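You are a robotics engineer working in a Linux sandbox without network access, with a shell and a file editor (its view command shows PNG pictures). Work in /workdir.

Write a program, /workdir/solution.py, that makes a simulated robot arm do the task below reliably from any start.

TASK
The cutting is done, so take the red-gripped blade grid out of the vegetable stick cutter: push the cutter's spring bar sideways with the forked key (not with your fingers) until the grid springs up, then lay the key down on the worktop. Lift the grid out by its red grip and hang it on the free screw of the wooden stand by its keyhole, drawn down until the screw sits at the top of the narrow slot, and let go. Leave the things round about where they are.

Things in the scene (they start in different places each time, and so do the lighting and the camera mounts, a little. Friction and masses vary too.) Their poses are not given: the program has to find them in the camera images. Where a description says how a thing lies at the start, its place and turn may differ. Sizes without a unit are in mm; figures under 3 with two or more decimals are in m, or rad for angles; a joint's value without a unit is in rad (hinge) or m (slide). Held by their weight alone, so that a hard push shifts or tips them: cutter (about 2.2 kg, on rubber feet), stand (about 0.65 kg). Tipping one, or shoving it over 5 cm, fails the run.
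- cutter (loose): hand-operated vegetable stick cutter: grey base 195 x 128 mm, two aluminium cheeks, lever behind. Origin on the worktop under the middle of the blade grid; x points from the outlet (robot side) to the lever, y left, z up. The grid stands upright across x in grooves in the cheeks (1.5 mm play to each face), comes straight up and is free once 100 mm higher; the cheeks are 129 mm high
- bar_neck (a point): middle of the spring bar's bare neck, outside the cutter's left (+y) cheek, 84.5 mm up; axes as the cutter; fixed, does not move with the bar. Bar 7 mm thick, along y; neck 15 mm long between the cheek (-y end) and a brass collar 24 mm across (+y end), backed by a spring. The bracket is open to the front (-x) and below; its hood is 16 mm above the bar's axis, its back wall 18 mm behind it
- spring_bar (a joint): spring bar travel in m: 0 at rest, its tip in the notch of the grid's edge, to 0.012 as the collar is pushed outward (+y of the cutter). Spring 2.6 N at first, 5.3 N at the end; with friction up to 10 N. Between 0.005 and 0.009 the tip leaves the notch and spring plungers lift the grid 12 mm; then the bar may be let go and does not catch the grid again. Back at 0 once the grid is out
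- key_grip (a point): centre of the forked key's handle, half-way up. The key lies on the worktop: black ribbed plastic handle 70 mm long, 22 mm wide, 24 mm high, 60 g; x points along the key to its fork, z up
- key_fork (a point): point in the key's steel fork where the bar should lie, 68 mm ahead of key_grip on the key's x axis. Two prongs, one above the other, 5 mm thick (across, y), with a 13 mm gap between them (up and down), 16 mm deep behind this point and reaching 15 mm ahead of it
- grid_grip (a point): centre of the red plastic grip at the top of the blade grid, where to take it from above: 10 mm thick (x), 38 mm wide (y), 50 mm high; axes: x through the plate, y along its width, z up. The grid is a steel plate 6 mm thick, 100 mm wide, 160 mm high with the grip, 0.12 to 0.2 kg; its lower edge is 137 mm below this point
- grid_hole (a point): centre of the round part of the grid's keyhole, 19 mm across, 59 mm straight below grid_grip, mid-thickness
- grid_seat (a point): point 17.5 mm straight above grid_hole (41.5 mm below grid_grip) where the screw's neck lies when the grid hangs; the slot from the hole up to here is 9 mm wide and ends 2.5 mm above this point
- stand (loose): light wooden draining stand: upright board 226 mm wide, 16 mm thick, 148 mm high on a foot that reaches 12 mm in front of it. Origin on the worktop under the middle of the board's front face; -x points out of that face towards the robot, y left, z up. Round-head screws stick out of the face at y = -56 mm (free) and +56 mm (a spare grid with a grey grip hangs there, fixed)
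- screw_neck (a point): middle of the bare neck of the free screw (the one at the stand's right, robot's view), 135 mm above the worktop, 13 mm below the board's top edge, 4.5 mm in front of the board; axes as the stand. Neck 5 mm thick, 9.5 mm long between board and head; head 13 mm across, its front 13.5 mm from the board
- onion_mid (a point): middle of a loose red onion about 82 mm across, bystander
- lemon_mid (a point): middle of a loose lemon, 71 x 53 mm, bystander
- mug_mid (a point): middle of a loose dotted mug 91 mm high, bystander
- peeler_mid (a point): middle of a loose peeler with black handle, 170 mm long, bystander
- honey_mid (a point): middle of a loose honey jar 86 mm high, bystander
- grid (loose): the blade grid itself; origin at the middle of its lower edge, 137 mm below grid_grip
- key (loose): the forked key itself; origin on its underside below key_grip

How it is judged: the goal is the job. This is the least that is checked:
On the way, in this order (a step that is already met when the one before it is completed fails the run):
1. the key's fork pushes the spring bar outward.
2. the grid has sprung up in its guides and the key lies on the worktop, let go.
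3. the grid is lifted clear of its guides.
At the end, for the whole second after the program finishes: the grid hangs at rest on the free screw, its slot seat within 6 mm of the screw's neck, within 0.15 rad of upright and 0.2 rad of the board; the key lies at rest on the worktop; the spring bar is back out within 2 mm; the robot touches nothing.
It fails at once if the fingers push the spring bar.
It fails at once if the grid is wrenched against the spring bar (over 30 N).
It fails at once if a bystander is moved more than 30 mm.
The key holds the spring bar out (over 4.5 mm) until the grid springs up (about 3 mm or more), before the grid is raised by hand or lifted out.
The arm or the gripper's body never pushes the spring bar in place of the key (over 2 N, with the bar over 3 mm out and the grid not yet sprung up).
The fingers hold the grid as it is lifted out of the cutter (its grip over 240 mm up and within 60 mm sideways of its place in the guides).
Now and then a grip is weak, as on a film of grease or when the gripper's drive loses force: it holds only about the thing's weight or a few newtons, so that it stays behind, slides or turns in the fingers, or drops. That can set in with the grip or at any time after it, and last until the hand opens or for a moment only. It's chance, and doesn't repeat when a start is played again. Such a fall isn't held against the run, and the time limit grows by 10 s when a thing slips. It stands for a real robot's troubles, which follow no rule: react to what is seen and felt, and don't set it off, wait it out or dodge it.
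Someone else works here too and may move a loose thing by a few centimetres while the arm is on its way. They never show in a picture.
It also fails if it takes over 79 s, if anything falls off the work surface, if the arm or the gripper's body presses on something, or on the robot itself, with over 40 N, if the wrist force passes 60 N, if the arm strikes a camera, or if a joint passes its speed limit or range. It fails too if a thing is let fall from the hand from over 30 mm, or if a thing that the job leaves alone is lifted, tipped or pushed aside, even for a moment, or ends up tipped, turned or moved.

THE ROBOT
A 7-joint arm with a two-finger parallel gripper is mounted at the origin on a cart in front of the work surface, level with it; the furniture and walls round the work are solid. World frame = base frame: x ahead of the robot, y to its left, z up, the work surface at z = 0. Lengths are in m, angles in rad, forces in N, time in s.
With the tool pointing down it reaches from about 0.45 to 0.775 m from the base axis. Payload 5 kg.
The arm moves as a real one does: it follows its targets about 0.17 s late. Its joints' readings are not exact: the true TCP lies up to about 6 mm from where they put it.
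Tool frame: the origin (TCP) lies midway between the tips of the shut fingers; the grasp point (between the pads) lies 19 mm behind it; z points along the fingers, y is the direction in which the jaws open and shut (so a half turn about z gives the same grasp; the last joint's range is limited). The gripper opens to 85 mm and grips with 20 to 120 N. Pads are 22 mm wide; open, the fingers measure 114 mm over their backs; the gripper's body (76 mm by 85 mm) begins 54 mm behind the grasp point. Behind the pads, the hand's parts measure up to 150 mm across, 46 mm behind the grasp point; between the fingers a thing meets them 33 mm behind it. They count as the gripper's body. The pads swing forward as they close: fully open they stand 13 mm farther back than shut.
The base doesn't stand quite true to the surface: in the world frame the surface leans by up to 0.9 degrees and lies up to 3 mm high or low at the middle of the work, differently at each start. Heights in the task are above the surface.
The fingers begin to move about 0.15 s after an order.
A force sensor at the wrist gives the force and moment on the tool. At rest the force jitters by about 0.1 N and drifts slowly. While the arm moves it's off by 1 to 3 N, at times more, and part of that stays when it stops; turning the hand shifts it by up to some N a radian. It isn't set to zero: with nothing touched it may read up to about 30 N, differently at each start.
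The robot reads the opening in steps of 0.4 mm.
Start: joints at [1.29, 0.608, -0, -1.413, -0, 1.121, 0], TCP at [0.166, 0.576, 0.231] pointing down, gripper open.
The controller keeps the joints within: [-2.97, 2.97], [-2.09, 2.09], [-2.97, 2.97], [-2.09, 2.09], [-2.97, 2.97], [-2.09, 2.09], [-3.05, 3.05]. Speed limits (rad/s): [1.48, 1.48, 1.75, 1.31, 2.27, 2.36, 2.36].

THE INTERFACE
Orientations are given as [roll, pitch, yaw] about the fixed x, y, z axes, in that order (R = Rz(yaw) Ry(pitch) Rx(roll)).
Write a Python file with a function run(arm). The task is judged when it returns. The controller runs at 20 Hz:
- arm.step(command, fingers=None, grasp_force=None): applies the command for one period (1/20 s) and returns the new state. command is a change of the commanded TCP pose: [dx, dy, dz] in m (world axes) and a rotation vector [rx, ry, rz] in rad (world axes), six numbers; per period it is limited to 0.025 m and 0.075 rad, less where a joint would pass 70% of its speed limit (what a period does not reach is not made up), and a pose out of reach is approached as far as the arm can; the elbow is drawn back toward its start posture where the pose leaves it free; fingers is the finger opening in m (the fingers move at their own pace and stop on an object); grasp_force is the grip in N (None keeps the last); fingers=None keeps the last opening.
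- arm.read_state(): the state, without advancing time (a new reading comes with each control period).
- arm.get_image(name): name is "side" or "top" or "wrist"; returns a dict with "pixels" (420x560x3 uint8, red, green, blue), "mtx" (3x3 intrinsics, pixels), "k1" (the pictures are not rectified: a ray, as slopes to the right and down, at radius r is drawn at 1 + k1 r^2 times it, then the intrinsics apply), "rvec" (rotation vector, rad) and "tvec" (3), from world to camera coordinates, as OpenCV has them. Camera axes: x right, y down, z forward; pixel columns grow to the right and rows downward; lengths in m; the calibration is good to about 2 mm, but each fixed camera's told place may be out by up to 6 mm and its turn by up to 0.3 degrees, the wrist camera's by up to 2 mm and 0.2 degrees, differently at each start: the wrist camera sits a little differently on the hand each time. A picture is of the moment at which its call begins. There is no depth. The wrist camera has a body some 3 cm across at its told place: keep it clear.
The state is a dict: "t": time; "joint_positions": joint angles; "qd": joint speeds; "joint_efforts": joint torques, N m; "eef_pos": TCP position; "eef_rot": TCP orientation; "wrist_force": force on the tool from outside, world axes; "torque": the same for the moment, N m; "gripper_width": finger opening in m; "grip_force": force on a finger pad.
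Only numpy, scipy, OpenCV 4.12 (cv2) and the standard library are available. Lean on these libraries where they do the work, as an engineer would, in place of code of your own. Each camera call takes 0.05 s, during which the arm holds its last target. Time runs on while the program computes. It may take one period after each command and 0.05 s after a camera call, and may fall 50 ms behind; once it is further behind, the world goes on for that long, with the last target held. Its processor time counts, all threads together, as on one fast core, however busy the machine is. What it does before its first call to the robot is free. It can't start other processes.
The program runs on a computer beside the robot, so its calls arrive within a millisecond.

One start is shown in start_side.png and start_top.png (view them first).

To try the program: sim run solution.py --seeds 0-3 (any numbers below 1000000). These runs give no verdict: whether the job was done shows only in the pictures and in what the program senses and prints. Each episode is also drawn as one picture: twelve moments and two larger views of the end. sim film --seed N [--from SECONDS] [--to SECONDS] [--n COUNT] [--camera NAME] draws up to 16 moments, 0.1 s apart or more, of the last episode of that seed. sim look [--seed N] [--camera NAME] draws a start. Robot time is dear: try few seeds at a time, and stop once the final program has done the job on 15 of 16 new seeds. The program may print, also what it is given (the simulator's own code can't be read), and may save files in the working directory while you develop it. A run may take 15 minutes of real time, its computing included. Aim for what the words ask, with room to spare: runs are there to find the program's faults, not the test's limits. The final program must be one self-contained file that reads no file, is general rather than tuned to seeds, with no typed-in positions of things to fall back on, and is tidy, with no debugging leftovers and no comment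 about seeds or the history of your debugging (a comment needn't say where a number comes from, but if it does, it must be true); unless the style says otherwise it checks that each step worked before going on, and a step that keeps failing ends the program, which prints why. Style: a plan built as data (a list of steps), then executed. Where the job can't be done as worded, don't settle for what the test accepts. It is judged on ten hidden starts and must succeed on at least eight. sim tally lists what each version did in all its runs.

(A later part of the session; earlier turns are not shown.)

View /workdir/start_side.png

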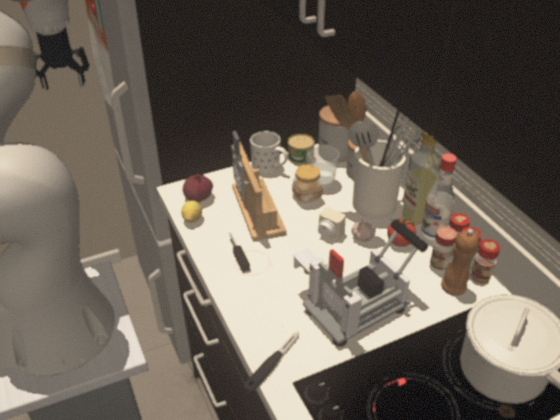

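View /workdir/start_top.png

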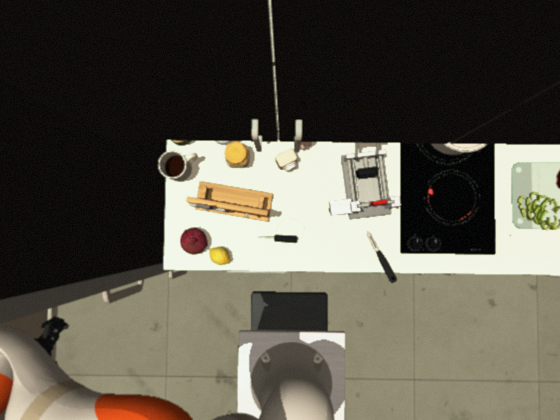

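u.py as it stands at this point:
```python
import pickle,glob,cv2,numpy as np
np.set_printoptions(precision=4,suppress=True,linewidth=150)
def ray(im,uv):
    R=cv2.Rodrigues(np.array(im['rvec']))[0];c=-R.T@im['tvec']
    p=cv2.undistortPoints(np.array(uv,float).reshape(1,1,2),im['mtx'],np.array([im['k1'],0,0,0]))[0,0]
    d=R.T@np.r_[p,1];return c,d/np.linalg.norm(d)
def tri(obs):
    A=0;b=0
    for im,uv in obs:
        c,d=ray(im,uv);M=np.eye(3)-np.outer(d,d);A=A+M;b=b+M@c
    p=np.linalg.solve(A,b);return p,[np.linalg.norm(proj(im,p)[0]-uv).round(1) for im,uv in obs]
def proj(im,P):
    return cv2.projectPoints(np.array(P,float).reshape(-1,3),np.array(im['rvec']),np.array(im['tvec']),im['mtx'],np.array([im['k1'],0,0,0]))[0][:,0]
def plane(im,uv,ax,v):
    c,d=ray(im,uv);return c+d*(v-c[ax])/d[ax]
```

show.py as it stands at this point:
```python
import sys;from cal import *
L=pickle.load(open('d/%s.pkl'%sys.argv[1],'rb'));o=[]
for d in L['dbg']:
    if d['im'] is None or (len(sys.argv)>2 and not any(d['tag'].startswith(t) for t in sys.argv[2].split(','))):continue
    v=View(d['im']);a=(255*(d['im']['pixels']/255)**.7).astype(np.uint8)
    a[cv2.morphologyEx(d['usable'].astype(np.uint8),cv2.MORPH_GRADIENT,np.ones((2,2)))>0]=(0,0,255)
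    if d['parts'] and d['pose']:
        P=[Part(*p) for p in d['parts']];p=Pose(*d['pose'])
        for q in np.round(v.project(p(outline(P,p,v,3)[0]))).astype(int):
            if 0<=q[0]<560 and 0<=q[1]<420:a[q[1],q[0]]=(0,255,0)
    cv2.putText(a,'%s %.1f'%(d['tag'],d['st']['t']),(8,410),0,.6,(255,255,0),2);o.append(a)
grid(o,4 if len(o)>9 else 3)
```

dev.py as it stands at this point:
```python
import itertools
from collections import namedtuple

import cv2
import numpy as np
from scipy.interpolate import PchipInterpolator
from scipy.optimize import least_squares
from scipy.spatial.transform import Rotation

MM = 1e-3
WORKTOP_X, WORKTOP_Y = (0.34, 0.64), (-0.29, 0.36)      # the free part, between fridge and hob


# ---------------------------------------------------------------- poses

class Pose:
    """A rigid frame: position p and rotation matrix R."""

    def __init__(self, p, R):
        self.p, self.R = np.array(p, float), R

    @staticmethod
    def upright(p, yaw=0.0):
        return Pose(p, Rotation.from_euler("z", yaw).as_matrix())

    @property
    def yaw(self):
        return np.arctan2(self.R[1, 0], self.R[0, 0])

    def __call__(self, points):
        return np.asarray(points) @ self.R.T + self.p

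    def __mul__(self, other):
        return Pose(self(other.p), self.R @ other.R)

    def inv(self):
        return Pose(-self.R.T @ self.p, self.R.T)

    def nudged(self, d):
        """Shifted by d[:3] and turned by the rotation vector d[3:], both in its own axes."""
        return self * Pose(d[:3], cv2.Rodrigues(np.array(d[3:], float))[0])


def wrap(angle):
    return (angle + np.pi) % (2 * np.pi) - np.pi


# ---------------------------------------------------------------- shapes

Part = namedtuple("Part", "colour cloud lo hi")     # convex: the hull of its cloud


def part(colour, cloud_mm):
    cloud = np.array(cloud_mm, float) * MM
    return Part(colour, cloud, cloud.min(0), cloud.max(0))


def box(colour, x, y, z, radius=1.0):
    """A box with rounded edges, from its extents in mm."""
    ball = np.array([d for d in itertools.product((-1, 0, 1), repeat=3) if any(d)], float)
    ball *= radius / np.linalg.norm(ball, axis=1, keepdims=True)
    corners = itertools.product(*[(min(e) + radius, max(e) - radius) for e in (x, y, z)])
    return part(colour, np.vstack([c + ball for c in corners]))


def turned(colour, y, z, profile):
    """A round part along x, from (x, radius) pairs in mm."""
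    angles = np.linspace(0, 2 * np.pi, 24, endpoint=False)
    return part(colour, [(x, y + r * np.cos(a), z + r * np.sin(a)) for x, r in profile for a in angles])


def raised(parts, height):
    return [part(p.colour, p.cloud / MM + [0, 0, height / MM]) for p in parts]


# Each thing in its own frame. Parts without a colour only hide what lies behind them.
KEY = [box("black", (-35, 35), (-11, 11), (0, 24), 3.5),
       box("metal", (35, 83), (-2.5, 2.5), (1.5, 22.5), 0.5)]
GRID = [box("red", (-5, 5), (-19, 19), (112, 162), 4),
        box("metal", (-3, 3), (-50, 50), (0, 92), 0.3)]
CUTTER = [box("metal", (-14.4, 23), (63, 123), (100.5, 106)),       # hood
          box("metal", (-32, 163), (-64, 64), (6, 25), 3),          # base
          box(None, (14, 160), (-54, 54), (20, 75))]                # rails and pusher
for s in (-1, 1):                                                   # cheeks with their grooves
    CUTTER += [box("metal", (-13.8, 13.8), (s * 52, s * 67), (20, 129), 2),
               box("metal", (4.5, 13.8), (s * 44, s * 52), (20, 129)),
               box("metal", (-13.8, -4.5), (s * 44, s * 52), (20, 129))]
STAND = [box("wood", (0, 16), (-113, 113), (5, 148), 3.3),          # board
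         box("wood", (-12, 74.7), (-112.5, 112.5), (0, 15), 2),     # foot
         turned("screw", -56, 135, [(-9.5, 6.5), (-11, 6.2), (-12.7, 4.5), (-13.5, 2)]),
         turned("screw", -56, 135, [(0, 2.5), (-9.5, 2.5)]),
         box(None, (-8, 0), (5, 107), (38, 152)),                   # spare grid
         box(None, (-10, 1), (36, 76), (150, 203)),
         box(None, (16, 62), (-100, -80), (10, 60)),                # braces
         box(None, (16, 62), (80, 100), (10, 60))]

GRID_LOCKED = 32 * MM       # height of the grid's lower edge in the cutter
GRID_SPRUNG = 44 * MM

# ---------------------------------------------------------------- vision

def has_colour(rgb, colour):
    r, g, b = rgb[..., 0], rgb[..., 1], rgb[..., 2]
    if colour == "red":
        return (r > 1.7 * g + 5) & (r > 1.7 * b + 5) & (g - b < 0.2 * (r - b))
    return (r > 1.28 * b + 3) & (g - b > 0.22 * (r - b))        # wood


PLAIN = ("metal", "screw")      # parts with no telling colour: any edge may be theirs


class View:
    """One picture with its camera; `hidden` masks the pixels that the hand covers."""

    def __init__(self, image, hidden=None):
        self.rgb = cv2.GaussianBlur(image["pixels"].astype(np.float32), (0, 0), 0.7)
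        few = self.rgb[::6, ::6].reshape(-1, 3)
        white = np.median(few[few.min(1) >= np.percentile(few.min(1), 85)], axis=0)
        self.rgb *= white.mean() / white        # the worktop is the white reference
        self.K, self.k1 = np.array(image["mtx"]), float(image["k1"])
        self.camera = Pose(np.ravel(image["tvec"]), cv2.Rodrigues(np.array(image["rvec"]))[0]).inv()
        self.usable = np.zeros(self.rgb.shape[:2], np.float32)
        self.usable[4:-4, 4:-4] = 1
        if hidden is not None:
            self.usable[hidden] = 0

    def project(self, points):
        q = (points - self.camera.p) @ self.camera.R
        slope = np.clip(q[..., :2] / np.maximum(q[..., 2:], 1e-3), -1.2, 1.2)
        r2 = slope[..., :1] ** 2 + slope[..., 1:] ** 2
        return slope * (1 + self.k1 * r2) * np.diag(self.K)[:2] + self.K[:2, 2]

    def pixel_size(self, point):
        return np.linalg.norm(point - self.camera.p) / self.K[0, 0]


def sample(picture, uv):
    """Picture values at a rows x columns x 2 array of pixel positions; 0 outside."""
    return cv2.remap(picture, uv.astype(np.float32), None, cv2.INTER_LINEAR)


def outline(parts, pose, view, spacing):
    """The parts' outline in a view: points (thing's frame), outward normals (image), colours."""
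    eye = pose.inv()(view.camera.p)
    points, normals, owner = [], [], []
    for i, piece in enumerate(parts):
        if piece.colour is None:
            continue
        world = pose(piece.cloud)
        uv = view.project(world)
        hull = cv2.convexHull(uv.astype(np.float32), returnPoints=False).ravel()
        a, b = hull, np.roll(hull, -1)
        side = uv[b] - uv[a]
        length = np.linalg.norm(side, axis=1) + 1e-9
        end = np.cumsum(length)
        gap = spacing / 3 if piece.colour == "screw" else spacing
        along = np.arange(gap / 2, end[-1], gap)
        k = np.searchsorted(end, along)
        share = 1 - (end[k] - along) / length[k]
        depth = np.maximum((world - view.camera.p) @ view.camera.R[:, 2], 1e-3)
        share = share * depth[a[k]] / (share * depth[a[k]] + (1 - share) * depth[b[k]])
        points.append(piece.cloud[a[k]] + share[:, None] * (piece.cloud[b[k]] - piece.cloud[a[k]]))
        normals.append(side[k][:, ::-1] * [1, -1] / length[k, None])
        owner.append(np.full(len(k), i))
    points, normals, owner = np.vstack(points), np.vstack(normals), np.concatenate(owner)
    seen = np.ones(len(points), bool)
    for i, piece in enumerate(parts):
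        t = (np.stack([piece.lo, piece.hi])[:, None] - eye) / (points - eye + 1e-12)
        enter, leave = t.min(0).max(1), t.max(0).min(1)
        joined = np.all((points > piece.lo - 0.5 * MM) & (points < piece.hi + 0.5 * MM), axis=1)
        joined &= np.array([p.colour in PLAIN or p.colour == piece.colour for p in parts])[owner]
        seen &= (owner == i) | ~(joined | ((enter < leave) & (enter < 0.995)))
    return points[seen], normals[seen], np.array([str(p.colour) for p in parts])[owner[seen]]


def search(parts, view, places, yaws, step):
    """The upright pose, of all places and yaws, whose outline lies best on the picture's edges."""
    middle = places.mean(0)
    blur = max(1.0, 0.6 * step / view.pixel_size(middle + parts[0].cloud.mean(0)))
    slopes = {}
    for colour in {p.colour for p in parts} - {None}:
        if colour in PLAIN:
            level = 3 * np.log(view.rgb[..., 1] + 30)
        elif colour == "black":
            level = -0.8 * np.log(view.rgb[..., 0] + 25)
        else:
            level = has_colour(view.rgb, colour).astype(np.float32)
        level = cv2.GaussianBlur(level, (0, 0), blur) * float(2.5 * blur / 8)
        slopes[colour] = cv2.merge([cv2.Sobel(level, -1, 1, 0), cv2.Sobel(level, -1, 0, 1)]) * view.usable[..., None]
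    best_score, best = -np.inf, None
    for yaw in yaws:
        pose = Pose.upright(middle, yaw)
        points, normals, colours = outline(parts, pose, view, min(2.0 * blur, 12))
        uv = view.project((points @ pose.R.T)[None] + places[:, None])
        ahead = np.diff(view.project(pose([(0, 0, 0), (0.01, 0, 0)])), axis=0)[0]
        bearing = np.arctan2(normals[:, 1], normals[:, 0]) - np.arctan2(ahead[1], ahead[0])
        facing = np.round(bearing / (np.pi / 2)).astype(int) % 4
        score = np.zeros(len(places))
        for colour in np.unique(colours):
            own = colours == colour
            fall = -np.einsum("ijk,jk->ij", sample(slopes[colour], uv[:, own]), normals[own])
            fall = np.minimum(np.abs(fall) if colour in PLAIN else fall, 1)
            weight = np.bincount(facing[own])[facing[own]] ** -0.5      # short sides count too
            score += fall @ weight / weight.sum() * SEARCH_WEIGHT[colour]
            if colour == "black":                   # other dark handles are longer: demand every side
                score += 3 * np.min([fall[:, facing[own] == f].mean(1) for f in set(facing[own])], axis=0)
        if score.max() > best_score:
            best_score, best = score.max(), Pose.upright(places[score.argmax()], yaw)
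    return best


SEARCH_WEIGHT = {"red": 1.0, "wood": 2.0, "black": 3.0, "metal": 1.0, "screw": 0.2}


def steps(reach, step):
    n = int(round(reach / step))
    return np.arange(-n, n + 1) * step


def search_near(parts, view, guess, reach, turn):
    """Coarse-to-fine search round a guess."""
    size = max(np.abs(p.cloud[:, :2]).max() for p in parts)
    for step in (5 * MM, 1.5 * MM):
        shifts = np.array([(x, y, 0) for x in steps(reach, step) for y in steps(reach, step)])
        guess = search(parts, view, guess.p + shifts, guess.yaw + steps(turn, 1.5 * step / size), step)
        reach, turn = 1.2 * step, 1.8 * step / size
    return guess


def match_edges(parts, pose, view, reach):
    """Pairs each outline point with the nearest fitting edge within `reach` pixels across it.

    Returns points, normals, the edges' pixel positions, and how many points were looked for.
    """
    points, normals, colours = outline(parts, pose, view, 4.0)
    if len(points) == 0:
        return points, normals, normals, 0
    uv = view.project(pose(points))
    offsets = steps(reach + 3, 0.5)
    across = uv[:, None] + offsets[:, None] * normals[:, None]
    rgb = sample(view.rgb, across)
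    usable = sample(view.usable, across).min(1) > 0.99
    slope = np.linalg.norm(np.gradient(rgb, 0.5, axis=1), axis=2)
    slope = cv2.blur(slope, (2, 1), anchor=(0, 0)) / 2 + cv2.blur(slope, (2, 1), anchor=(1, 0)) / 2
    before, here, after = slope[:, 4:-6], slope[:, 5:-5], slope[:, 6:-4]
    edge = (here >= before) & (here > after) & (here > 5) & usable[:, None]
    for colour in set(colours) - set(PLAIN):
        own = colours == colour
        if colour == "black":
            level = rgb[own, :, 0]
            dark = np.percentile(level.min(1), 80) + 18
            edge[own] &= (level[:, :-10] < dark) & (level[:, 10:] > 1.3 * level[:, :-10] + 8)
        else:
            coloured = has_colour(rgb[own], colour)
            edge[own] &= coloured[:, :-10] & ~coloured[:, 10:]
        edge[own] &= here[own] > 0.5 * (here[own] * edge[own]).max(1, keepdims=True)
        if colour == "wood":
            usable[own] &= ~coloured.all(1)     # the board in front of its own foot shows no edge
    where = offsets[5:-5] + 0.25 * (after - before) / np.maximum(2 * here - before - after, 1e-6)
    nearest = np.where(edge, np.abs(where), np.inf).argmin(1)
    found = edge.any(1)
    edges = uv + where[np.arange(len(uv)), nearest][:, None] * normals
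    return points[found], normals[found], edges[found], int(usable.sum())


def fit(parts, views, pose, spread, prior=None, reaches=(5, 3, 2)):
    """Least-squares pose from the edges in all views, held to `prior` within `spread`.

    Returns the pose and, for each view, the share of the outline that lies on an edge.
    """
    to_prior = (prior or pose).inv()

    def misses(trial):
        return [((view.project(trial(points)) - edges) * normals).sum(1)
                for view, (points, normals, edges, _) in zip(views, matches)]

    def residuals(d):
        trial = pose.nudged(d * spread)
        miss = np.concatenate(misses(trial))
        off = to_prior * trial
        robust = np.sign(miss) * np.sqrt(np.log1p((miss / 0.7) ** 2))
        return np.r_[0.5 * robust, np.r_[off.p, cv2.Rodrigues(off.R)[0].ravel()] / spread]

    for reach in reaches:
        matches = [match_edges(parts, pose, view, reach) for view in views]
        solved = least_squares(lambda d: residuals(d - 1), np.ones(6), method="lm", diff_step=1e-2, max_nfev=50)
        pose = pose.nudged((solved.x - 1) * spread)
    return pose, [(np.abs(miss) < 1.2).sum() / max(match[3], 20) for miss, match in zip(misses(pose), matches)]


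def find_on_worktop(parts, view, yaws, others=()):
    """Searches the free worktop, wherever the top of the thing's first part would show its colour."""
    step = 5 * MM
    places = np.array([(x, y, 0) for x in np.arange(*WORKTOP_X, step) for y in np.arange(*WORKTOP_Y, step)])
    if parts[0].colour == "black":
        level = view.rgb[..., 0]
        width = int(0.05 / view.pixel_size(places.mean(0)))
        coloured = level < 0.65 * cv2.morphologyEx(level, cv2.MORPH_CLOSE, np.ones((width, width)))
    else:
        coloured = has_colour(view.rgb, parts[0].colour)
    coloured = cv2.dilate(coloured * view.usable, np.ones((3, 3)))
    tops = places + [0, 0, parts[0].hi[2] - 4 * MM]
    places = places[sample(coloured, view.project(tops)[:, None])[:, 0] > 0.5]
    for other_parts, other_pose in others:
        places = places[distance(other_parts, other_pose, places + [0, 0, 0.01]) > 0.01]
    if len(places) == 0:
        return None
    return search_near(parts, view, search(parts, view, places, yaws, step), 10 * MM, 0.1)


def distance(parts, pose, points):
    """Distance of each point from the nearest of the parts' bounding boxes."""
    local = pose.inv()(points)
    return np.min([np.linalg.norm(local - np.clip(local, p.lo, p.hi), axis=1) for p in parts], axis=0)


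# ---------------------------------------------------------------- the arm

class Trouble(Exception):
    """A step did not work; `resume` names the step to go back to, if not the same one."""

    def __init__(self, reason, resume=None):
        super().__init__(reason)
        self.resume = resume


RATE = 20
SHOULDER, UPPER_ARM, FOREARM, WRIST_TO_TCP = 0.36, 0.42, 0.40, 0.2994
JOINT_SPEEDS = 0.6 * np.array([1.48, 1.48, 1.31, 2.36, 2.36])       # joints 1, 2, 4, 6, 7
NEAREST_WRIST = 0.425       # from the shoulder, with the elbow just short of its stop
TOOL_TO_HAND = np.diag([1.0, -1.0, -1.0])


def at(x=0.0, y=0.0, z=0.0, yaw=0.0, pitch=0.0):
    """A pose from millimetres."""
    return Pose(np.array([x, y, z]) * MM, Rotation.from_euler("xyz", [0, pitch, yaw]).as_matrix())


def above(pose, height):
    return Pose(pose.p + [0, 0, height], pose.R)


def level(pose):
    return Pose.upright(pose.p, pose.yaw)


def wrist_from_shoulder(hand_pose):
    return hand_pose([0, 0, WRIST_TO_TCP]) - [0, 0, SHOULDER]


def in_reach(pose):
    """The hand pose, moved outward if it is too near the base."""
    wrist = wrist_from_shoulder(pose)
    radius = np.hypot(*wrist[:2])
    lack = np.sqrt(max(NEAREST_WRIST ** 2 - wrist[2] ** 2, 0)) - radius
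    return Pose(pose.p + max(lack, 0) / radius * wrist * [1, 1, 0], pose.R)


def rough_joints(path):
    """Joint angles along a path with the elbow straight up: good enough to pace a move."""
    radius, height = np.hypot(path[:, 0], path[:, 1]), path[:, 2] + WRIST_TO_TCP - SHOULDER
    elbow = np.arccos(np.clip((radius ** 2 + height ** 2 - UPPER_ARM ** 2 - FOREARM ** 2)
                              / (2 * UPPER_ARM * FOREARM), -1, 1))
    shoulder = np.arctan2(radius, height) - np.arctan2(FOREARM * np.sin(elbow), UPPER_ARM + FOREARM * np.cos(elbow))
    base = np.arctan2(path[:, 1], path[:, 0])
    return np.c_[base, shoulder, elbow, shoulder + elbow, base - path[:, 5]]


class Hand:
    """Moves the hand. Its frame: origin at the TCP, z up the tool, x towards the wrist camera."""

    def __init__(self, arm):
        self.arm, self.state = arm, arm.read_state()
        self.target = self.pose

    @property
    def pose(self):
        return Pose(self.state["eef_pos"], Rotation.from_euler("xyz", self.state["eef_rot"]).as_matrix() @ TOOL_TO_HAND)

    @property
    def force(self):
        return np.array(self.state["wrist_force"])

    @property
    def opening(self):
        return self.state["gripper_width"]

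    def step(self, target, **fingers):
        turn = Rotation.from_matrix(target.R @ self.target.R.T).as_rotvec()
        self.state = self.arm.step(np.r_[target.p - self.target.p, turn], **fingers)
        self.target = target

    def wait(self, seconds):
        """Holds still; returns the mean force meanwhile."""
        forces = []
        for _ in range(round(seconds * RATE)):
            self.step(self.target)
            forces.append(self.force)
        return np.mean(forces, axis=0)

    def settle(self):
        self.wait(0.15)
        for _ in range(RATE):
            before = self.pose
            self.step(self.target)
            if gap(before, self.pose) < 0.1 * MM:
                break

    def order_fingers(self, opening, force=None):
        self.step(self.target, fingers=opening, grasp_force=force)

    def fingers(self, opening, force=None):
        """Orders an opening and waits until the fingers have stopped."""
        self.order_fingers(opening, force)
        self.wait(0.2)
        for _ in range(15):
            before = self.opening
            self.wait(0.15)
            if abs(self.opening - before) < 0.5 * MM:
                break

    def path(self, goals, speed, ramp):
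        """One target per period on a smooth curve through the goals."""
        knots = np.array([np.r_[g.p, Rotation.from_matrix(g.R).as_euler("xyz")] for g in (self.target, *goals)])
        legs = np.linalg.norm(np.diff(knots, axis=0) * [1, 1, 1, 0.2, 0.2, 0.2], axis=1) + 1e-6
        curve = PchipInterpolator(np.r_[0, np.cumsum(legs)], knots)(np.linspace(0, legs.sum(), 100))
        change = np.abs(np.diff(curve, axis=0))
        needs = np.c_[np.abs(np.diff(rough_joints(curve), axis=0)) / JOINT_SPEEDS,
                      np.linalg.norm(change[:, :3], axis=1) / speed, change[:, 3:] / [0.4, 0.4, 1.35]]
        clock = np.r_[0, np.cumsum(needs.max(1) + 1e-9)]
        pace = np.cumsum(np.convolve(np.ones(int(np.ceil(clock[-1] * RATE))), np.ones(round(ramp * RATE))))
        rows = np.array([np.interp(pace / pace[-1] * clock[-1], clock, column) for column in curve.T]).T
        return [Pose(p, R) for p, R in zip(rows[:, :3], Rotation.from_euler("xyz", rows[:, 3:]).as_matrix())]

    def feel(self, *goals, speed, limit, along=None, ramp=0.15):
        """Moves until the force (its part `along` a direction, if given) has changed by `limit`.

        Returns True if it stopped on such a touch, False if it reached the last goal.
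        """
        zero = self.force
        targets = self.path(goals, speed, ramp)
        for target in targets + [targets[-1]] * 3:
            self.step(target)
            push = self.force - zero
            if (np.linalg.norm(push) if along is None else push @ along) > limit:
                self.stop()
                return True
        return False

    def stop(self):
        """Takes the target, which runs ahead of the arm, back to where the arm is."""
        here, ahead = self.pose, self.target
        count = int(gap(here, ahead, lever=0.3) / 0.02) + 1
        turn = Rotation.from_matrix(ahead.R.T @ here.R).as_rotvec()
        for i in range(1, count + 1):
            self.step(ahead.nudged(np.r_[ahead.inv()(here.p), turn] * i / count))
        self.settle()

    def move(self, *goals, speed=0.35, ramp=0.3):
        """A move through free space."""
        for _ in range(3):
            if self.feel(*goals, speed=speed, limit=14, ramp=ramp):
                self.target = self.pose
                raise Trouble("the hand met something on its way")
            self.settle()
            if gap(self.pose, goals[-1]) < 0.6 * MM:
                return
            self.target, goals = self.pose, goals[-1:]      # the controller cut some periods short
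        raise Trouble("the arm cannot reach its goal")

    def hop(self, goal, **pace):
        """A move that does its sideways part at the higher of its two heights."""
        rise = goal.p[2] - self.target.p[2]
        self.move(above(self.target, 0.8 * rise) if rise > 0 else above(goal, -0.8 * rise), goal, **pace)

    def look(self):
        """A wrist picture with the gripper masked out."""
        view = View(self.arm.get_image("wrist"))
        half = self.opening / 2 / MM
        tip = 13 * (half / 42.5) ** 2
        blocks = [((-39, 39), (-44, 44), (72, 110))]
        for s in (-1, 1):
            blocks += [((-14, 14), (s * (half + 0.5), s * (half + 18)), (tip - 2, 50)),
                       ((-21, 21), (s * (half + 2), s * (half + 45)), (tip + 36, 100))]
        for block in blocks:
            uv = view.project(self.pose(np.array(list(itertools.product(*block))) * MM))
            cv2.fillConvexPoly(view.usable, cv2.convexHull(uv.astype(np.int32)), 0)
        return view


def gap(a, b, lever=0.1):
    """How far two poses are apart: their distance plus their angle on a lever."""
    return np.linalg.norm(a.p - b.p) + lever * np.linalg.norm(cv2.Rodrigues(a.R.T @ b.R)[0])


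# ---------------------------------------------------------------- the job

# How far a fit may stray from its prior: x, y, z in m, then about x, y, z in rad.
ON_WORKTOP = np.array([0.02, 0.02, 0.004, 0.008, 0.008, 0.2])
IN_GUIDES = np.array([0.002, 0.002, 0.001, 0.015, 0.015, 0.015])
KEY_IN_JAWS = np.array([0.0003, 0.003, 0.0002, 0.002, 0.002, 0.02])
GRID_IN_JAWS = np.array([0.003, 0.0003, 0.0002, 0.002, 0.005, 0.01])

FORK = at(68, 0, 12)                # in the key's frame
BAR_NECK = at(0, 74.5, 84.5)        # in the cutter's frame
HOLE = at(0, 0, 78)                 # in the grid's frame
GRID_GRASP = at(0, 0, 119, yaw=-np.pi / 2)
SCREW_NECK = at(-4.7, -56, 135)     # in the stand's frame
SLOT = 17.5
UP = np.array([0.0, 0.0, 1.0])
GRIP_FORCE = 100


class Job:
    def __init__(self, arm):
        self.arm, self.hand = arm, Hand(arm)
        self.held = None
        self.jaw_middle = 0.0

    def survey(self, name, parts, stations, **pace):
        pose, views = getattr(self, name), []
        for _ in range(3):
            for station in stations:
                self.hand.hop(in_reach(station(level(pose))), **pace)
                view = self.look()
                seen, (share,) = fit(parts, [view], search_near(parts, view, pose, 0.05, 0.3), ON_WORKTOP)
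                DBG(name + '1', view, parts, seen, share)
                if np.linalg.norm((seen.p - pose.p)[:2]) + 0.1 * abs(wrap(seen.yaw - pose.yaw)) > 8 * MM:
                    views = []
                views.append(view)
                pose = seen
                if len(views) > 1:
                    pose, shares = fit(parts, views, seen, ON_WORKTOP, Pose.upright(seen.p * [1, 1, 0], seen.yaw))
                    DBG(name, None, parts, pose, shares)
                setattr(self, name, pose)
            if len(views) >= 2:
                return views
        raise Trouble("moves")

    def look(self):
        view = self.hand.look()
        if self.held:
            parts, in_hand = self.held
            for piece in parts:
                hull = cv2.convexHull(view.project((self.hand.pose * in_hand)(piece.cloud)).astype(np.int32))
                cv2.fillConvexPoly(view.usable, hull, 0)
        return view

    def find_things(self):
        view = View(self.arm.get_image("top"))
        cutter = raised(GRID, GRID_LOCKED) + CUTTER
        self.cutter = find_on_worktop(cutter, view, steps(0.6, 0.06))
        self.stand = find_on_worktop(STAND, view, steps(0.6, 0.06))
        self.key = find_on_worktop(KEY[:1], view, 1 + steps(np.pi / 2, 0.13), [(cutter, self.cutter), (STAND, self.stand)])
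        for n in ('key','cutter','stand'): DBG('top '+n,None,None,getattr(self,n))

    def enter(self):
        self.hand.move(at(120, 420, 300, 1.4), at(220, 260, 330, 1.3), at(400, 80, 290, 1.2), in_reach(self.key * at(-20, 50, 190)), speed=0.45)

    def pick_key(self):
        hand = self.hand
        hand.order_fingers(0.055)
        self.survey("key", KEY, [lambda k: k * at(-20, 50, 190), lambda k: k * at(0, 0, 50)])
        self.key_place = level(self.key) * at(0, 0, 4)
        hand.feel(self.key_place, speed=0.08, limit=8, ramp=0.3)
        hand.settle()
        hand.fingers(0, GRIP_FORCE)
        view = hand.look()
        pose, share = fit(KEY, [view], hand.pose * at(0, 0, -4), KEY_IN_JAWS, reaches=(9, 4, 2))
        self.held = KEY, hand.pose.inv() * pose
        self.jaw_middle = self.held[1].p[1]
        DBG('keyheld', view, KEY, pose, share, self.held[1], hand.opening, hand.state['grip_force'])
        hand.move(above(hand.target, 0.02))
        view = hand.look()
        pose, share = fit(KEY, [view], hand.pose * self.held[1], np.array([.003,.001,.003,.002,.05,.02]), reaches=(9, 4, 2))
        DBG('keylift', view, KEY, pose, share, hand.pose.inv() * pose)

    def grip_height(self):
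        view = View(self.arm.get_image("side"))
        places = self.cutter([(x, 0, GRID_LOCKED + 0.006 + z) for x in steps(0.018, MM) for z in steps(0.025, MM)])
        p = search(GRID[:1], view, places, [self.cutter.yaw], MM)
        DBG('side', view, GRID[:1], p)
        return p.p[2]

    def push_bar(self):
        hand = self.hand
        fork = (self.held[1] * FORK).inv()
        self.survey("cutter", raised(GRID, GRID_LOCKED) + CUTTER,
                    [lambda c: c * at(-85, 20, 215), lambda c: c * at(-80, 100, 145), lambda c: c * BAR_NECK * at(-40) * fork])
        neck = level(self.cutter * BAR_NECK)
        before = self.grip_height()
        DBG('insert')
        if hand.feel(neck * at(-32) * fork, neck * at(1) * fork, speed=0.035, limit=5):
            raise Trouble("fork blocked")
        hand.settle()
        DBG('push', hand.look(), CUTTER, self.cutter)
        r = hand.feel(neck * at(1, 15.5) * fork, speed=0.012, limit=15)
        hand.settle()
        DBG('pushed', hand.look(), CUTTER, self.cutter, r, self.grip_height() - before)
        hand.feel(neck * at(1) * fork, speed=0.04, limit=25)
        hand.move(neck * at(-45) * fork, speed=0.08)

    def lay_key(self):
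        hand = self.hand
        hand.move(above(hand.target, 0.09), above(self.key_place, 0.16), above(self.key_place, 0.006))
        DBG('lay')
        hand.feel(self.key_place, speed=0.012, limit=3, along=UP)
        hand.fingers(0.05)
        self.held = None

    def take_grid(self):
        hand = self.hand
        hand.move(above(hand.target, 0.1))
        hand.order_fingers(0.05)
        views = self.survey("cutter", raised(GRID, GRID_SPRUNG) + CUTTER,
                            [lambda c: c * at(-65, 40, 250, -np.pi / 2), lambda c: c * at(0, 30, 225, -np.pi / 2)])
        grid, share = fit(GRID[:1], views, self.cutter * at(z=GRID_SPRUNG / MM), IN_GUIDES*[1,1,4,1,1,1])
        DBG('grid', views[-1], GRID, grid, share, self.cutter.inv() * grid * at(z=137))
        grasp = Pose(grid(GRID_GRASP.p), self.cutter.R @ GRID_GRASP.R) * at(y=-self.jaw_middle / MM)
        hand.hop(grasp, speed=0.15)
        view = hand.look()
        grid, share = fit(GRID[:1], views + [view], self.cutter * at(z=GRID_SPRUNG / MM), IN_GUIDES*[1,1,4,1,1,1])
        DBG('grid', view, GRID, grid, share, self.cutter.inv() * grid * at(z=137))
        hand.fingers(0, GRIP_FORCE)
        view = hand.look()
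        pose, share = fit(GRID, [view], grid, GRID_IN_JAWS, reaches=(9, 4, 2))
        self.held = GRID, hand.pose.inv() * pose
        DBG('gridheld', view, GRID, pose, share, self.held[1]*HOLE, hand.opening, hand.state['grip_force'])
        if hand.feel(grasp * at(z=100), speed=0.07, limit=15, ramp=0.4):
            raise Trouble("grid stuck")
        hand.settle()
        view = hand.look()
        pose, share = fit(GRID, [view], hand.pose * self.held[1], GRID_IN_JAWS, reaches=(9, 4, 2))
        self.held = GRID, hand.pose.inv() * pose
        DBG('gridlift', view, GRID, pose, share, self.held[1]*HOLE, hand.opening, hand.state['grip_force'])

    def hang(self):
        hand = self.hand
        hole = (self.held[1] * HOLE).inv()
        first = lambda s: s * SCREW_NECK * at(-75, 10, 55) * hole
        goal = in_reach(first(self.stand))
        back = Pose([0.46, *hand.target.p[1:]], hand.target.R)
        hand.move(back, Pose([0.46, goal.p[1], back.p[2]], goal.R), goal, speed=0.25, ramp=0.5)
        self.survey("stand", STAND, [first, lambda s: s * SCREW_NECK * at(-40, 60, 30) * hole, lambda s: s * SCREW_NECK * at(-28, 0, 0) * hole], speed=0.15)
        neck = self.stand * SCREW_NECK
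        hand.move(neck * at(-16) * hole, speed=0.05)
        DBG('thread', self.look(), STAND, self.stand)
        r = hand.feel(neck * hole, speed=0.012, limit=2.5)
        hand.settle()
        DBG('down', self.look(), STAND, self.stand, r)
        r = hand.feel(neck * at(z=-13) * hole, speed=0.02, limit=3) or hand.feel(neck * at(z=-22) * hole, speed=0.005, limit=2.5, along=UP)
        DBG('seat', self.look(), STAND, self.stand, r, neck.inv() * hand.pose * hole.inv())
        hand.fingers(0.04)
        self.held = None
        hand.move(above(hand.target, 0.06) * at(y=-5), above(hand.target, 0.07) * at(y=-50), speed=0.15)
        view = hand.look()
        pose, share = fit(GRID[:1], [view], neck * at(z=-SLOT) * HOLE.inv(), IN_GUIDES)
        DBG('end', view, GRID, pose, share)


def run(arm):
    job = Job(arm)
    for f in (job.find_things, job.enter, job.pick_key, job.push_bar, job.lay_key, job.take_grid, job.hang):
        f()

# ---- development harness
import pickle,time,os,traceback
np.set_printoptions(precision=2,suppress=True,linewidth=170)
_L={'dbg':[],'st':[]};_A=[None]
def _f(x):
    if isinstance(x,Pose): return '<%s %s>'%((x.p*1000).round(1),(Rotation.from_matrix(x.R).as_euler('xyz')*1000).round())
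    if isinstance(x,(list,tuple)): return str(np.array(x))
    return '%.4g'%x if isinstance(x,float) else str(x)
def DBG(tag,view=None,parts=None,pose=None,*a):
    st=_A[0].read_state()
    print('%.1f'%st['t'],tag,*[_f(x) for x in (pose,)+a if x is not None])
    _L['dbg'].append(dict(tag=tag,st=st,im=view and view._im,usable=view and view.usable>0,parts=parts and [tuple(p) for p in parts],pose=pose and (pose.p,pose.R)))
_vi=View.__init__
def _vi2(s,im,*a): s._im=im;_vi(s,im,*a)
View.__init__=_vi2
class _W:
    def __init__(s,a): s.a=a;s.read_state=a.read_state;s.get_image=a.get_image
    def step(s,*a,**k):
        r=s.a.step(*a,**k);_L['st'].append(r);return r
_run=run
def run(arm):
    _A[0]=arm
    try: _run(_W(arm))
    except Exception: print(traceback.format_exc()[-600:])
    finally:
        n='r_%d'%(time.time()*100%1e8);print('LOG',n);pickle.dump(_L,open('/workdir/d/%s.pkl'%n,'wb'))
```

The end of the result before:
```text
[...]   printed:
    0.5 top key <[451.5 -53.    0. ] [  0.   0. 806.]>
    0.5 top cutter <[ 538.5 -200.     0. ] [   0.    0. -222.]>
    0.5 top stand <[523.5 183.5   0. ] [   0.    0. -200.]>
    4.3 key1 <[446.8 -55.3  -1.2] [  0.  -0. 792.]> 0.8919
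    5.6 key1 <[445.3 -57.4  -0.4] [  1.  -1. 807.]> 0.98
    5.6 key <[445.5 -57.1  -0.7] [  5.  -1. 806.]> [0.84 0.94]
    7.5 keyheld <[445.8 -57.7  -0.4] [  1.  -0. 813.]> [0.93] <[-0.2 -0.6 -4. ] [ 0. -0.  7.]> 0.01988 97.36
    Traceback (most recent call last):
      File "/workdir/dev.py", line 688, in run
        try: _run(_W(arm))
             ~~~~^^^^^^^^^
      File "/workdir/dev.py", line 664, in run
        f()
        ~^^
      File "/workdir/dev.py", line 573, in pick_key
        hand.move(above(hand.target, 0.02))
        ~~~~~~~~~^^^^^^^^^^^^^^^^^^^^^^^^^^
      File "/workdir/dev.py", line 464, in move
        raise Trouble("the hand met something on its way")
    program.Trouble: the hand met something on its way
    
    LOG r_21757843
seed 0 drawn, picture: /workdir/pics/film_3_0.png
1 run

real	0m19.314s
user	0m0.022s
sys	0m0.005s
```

```bash
cd /workdir; cat > tr.py <<'E'
import sys;from u import *
np.set_printoptions(precision=1)
L=pickle.load(open('d/%s.pkl'%sys.argv[1],'rb'));S=[s for s in L['st'] if float(sys.argv[2])<=s['t']<=float(sys.argv[3])]
for s in S[::int(sys.argv[4]) if len(sys.argv)>4 else 1]:print('%.2f'%s['t'],s['eef_pos']*1000,s['wrist_force']-S[0]['wrist_force'],'%.1f %.0f'%(s['gripper_width']*1000,s['grip_force']))
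E
python3 tr.py r_21757843 5.6 8.5 2; python3 show.py r_21757843
```

View /workdir/pics/a.png

```text
5.69 [446.9 -55.3  48.8] [0. 0. 0.] 55.1 0
5.79 [446.9 -55.3  48.3] [ 0.1 -0.3  0.5] 55.1 0
5.89 [446.8 -55.4  46.2] [ 0.1 -0.5  0.8] 55.1 0
5.99 [446.7 -55.6  41.8] [0.6 0.6 0.7] 55.1 0
6.09 [446.5 -55.9  35.6] [ 0.3  0.5 -0.2] 55.1 0
6.19 [446.3 -56.1  28.4] [-0.1 -0.5  0.3] 55.1 0
6.29 [446.  -56.5  21. ] [-0.7 -0.6  0.4] 55.1 0
6.39 [445.8 -56.7  14. ] [-0.1 -0.2 -0.5] 55.1 0
6.49 [445.6 -56.9   8.5] [-0.6  0.1 -1. ] 55.1 0
6.59 [445.5 -57.    5.3] [-0.3 -0.1 -0.7] 55.1 0
6.69 [445.4 -57.1   4. ] [ 0.3  0.3 -0.1] 55.1 0
6.79 [445.4 -57.1   3.5] [-0.1  0.1 -0.3] 55.1 0
6.89 [445.4 -57.1   3.4] [-0.1  0.2 -0. ] 55.1 0
6.99 [445.5 -57.1   3.3] [-0.1  0.3 -0.1] 55.1 0
7.09 [445.5 -57.1   3.3] [-0.2  0.3 -0.3] 49.1 0
7.19 [445.4 -57.1   3.3] [-0.1  0.3 -0.2] 34.1 0
7.29 [445.5 -57.1   3.4] [-7.8  0.3 41.1] 20.2 88
7.39 [445.5 -57.1   3.5] [-3.6  0.2 17.5] 19.9 97
7.54 [445.5 -57.1   3.6] [-3.2  0.5 15.3] 19.9 97
7.64 [445.4 -57.1   4.6] [-0.2  0.  -0.6] 19.9 98
7.74 [445.5 -57.    4.8] [-0.   0.4 -0.8] 19.9 98
7.84 [445.5 -57.    4.2] [ 0.2  0.2 -0.8] 19.9 98
7.94 [445.4 -57.1   3.9] [ 0.1  0.2 -0.7] 19.9 98
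```

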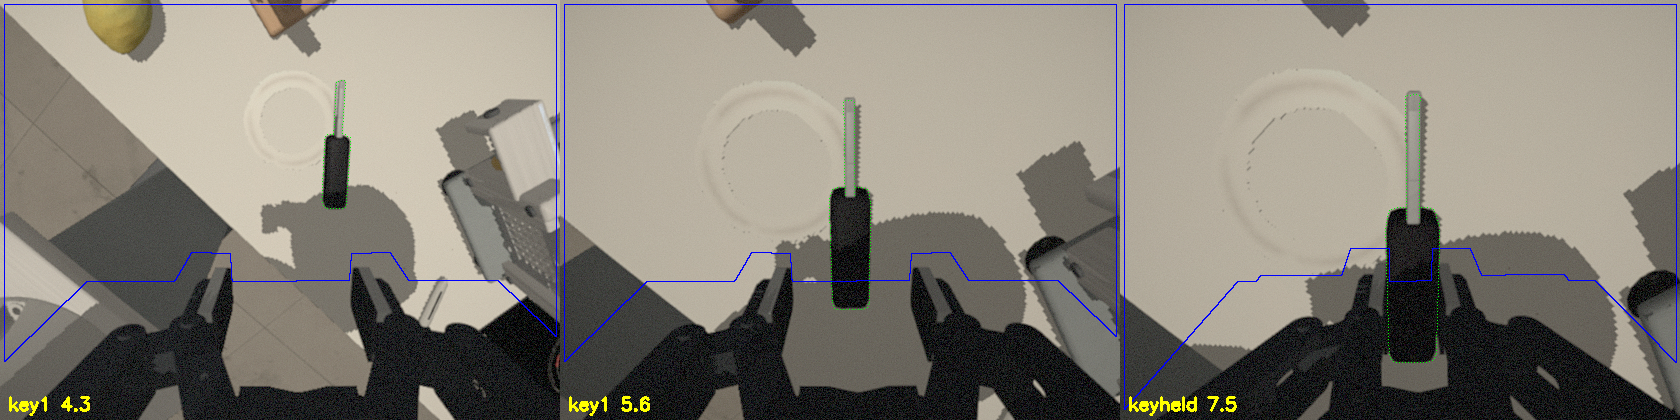

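```bash
cd /workdir; python3 - <<'E'
s=open('ctl.txt').read()
s=s.replace("[((-39, 39), (-44, 44), (72, 110))]","[((-26, 26), (-44, 44), (86, 110))]").replace("((-21, 21), (s * (half + 2), s * (half + 45)), (tip + 36, 100))","((-17, 17), (s * (half + 2), s * (half + 45)), (tip + 44, 100))").replace("((-14, 14), (s * (half + 0.5), s * (half + 18)), (tip - 2, 50))","((-12, 12), (s * (half + 0.5), s * (half + 18)), (tip, 50))")
open('ctl.txt','w').write(s)
s=open('job.txt').read()
s=s.replace("at(0, 0, 4)","at(0, 0, 5)").replace("at(0, 0, -4)","at(0, 0, -5)")
s=s.replace("""        hand.settle()
        hand.fingers(0, GRIP_FORCE)""","""        hand.settle()
        hand.fingers(0, 20)""")
s=s.replace("""        hand.move(above(hand.target, 0.02))
""","""        hand.feel(above(hand.target, 0.003), speed=0.03, limit=40)
        hand.order_fingers(0, GRIP_FORCE)
        hand.move(above(hand.target, 0.015))
""")
s=s.replace("above(self.key_place, 0.006))","above(self.key_place, 0.004))").replace("hand.feel(self.key_place, speed=0.012","hand.feel(self.key_place, speed=0.005")
open('job.txt','w').write(s)
E
cat vis.py ctl.txt job.txt harness.txt > dev.py; sim run dev.py --seeds 0 | tee out.txt; python3 show.py $(grep LOG out.txt | awk '{print $2}')
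```

View /workdir/pics/a.png

```text
seed 0: ran (23.49 s, 2.14 s of it while the program computed)
  peaks (forces smoothed over 0.04 s; joint_speed as a share of its limit): {'wrist_N': 3.85, 'joint_speed': 0.59}
  printed:
    0.6 top key <[451.5 -53.    0. ] [  0.   0. 806.]>
    0.6 top cutter <[ 538.5 -200.     0. ] [   0.    0. -222.]>
    0.6 top stand <[523.5 183.5   0. ] [   0.    0. -200.]>
    4.3 key1 <[446.8 -55.3  -1.1] [  0.  -0. 792.]> 0.8784
    5.6 key1 <[445.3 -57.2  -1.6] [  5.  -1. 805.]> 0.9268
    5.7 key <[445.5 -56.9  -1.1] [  5.  -2. 805.]> [0.86 0.91]
    7.5 keyheld <[446.  -57.3  -1. ] [  0.  -0. 812.]> [0.88] <[-0.  -0.6 -5. ] [ 0. -0.  7.]> 0.02138 23.9
    8.7 keylift <[445.5 -57.8  18.2] [  0.  24. 812.]> [0.94] <[-0.7 -0.6 -3.5] [ 1. 24.  7.]>
    10.9 cutter1 <[ 533.7 -201.    -2. ] [  13.   -1. -216.]> 0.7932
    12.2 cutter1 <[ 532.7 -202.1    0.9] [   3.   -3. -216.]> 0.5793
    12.2 cutter <[ 532.9 -201.5    0.6] [   7.   -2. -215.]> [0.65 0.57]
    13.6 cutter1 <[ 524.9 -156.7   -1.1] [ 4. -6. 59.]> 0.08639
    15.1 cutter1 <[ 534.1 -202.3   -0.5] [   3.   -5. -208.]> 0.6667
    16.6 cutter1 <[ 532.1 -201.7    1.5] [   1.   -0. -228.]> 0.7292
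    16.6 cutter <[ 532.1 -199.9    2.6] [   8.    5. -218.]> [0.84 0.84]
    17.9 cutter1 <[ 524.3 -155.3    2.6] [ 2. -9. 57.]> 0.07937
    19.4 cutter1 <[ 531.8 -199.8    1.4] [   8.    8. -218.]> 0.8523
    20.9 cutter1 <[ 531.  -202.     1.4] [  -5.    6. -220.]> 0.8403
    20.9 cutter <[ 531.2 -201.9    1.4] [  -4.    6. -219.]> [0.75 0.84]
    22.2 cutter1 <[ 524.2 -157.5    0.2] [  2. -12.  55.]> 0.07713
    )
             ~~~~^^^^^^^^^
      File "/workdir/dev.py", line 666, in run
        f()
        ~^^
      File "/workdir/dev.py", line 590, in push_bar
        self.survey("cutter", raised(GRID, GRID_LOCKED) + CUTTER,
        ~~~~~~~~~~~^^^^^^^^^^^^^^^^^^^^^^^^^^^^^^^^^^^^^^^^^^^^^^
                    [lambda c: c * at(-85, 20, 215), lambda c: c * at(-80, 100, 145), lambda c: c * BAR_NECK * at(-40) * fork])
                    ^^^^^^^^^^^^^^^^^^^^^^^^^^^^^^^^^^^^^^^^^^^^^^^^^^^^^^^^^^^^^^^^^^^^^^^^^^^^^^^^^^^^^^^^^^^^^^^^^^^^^^^^^^^
      File "/workdir/dev.py", line 538, in survey
        raise Trouble("moves")
    program.Trouble: moves
    
    LOG r_21780152
seed 0 drawn, picture: /workdir/pics/film_4_0.png
1 run
```

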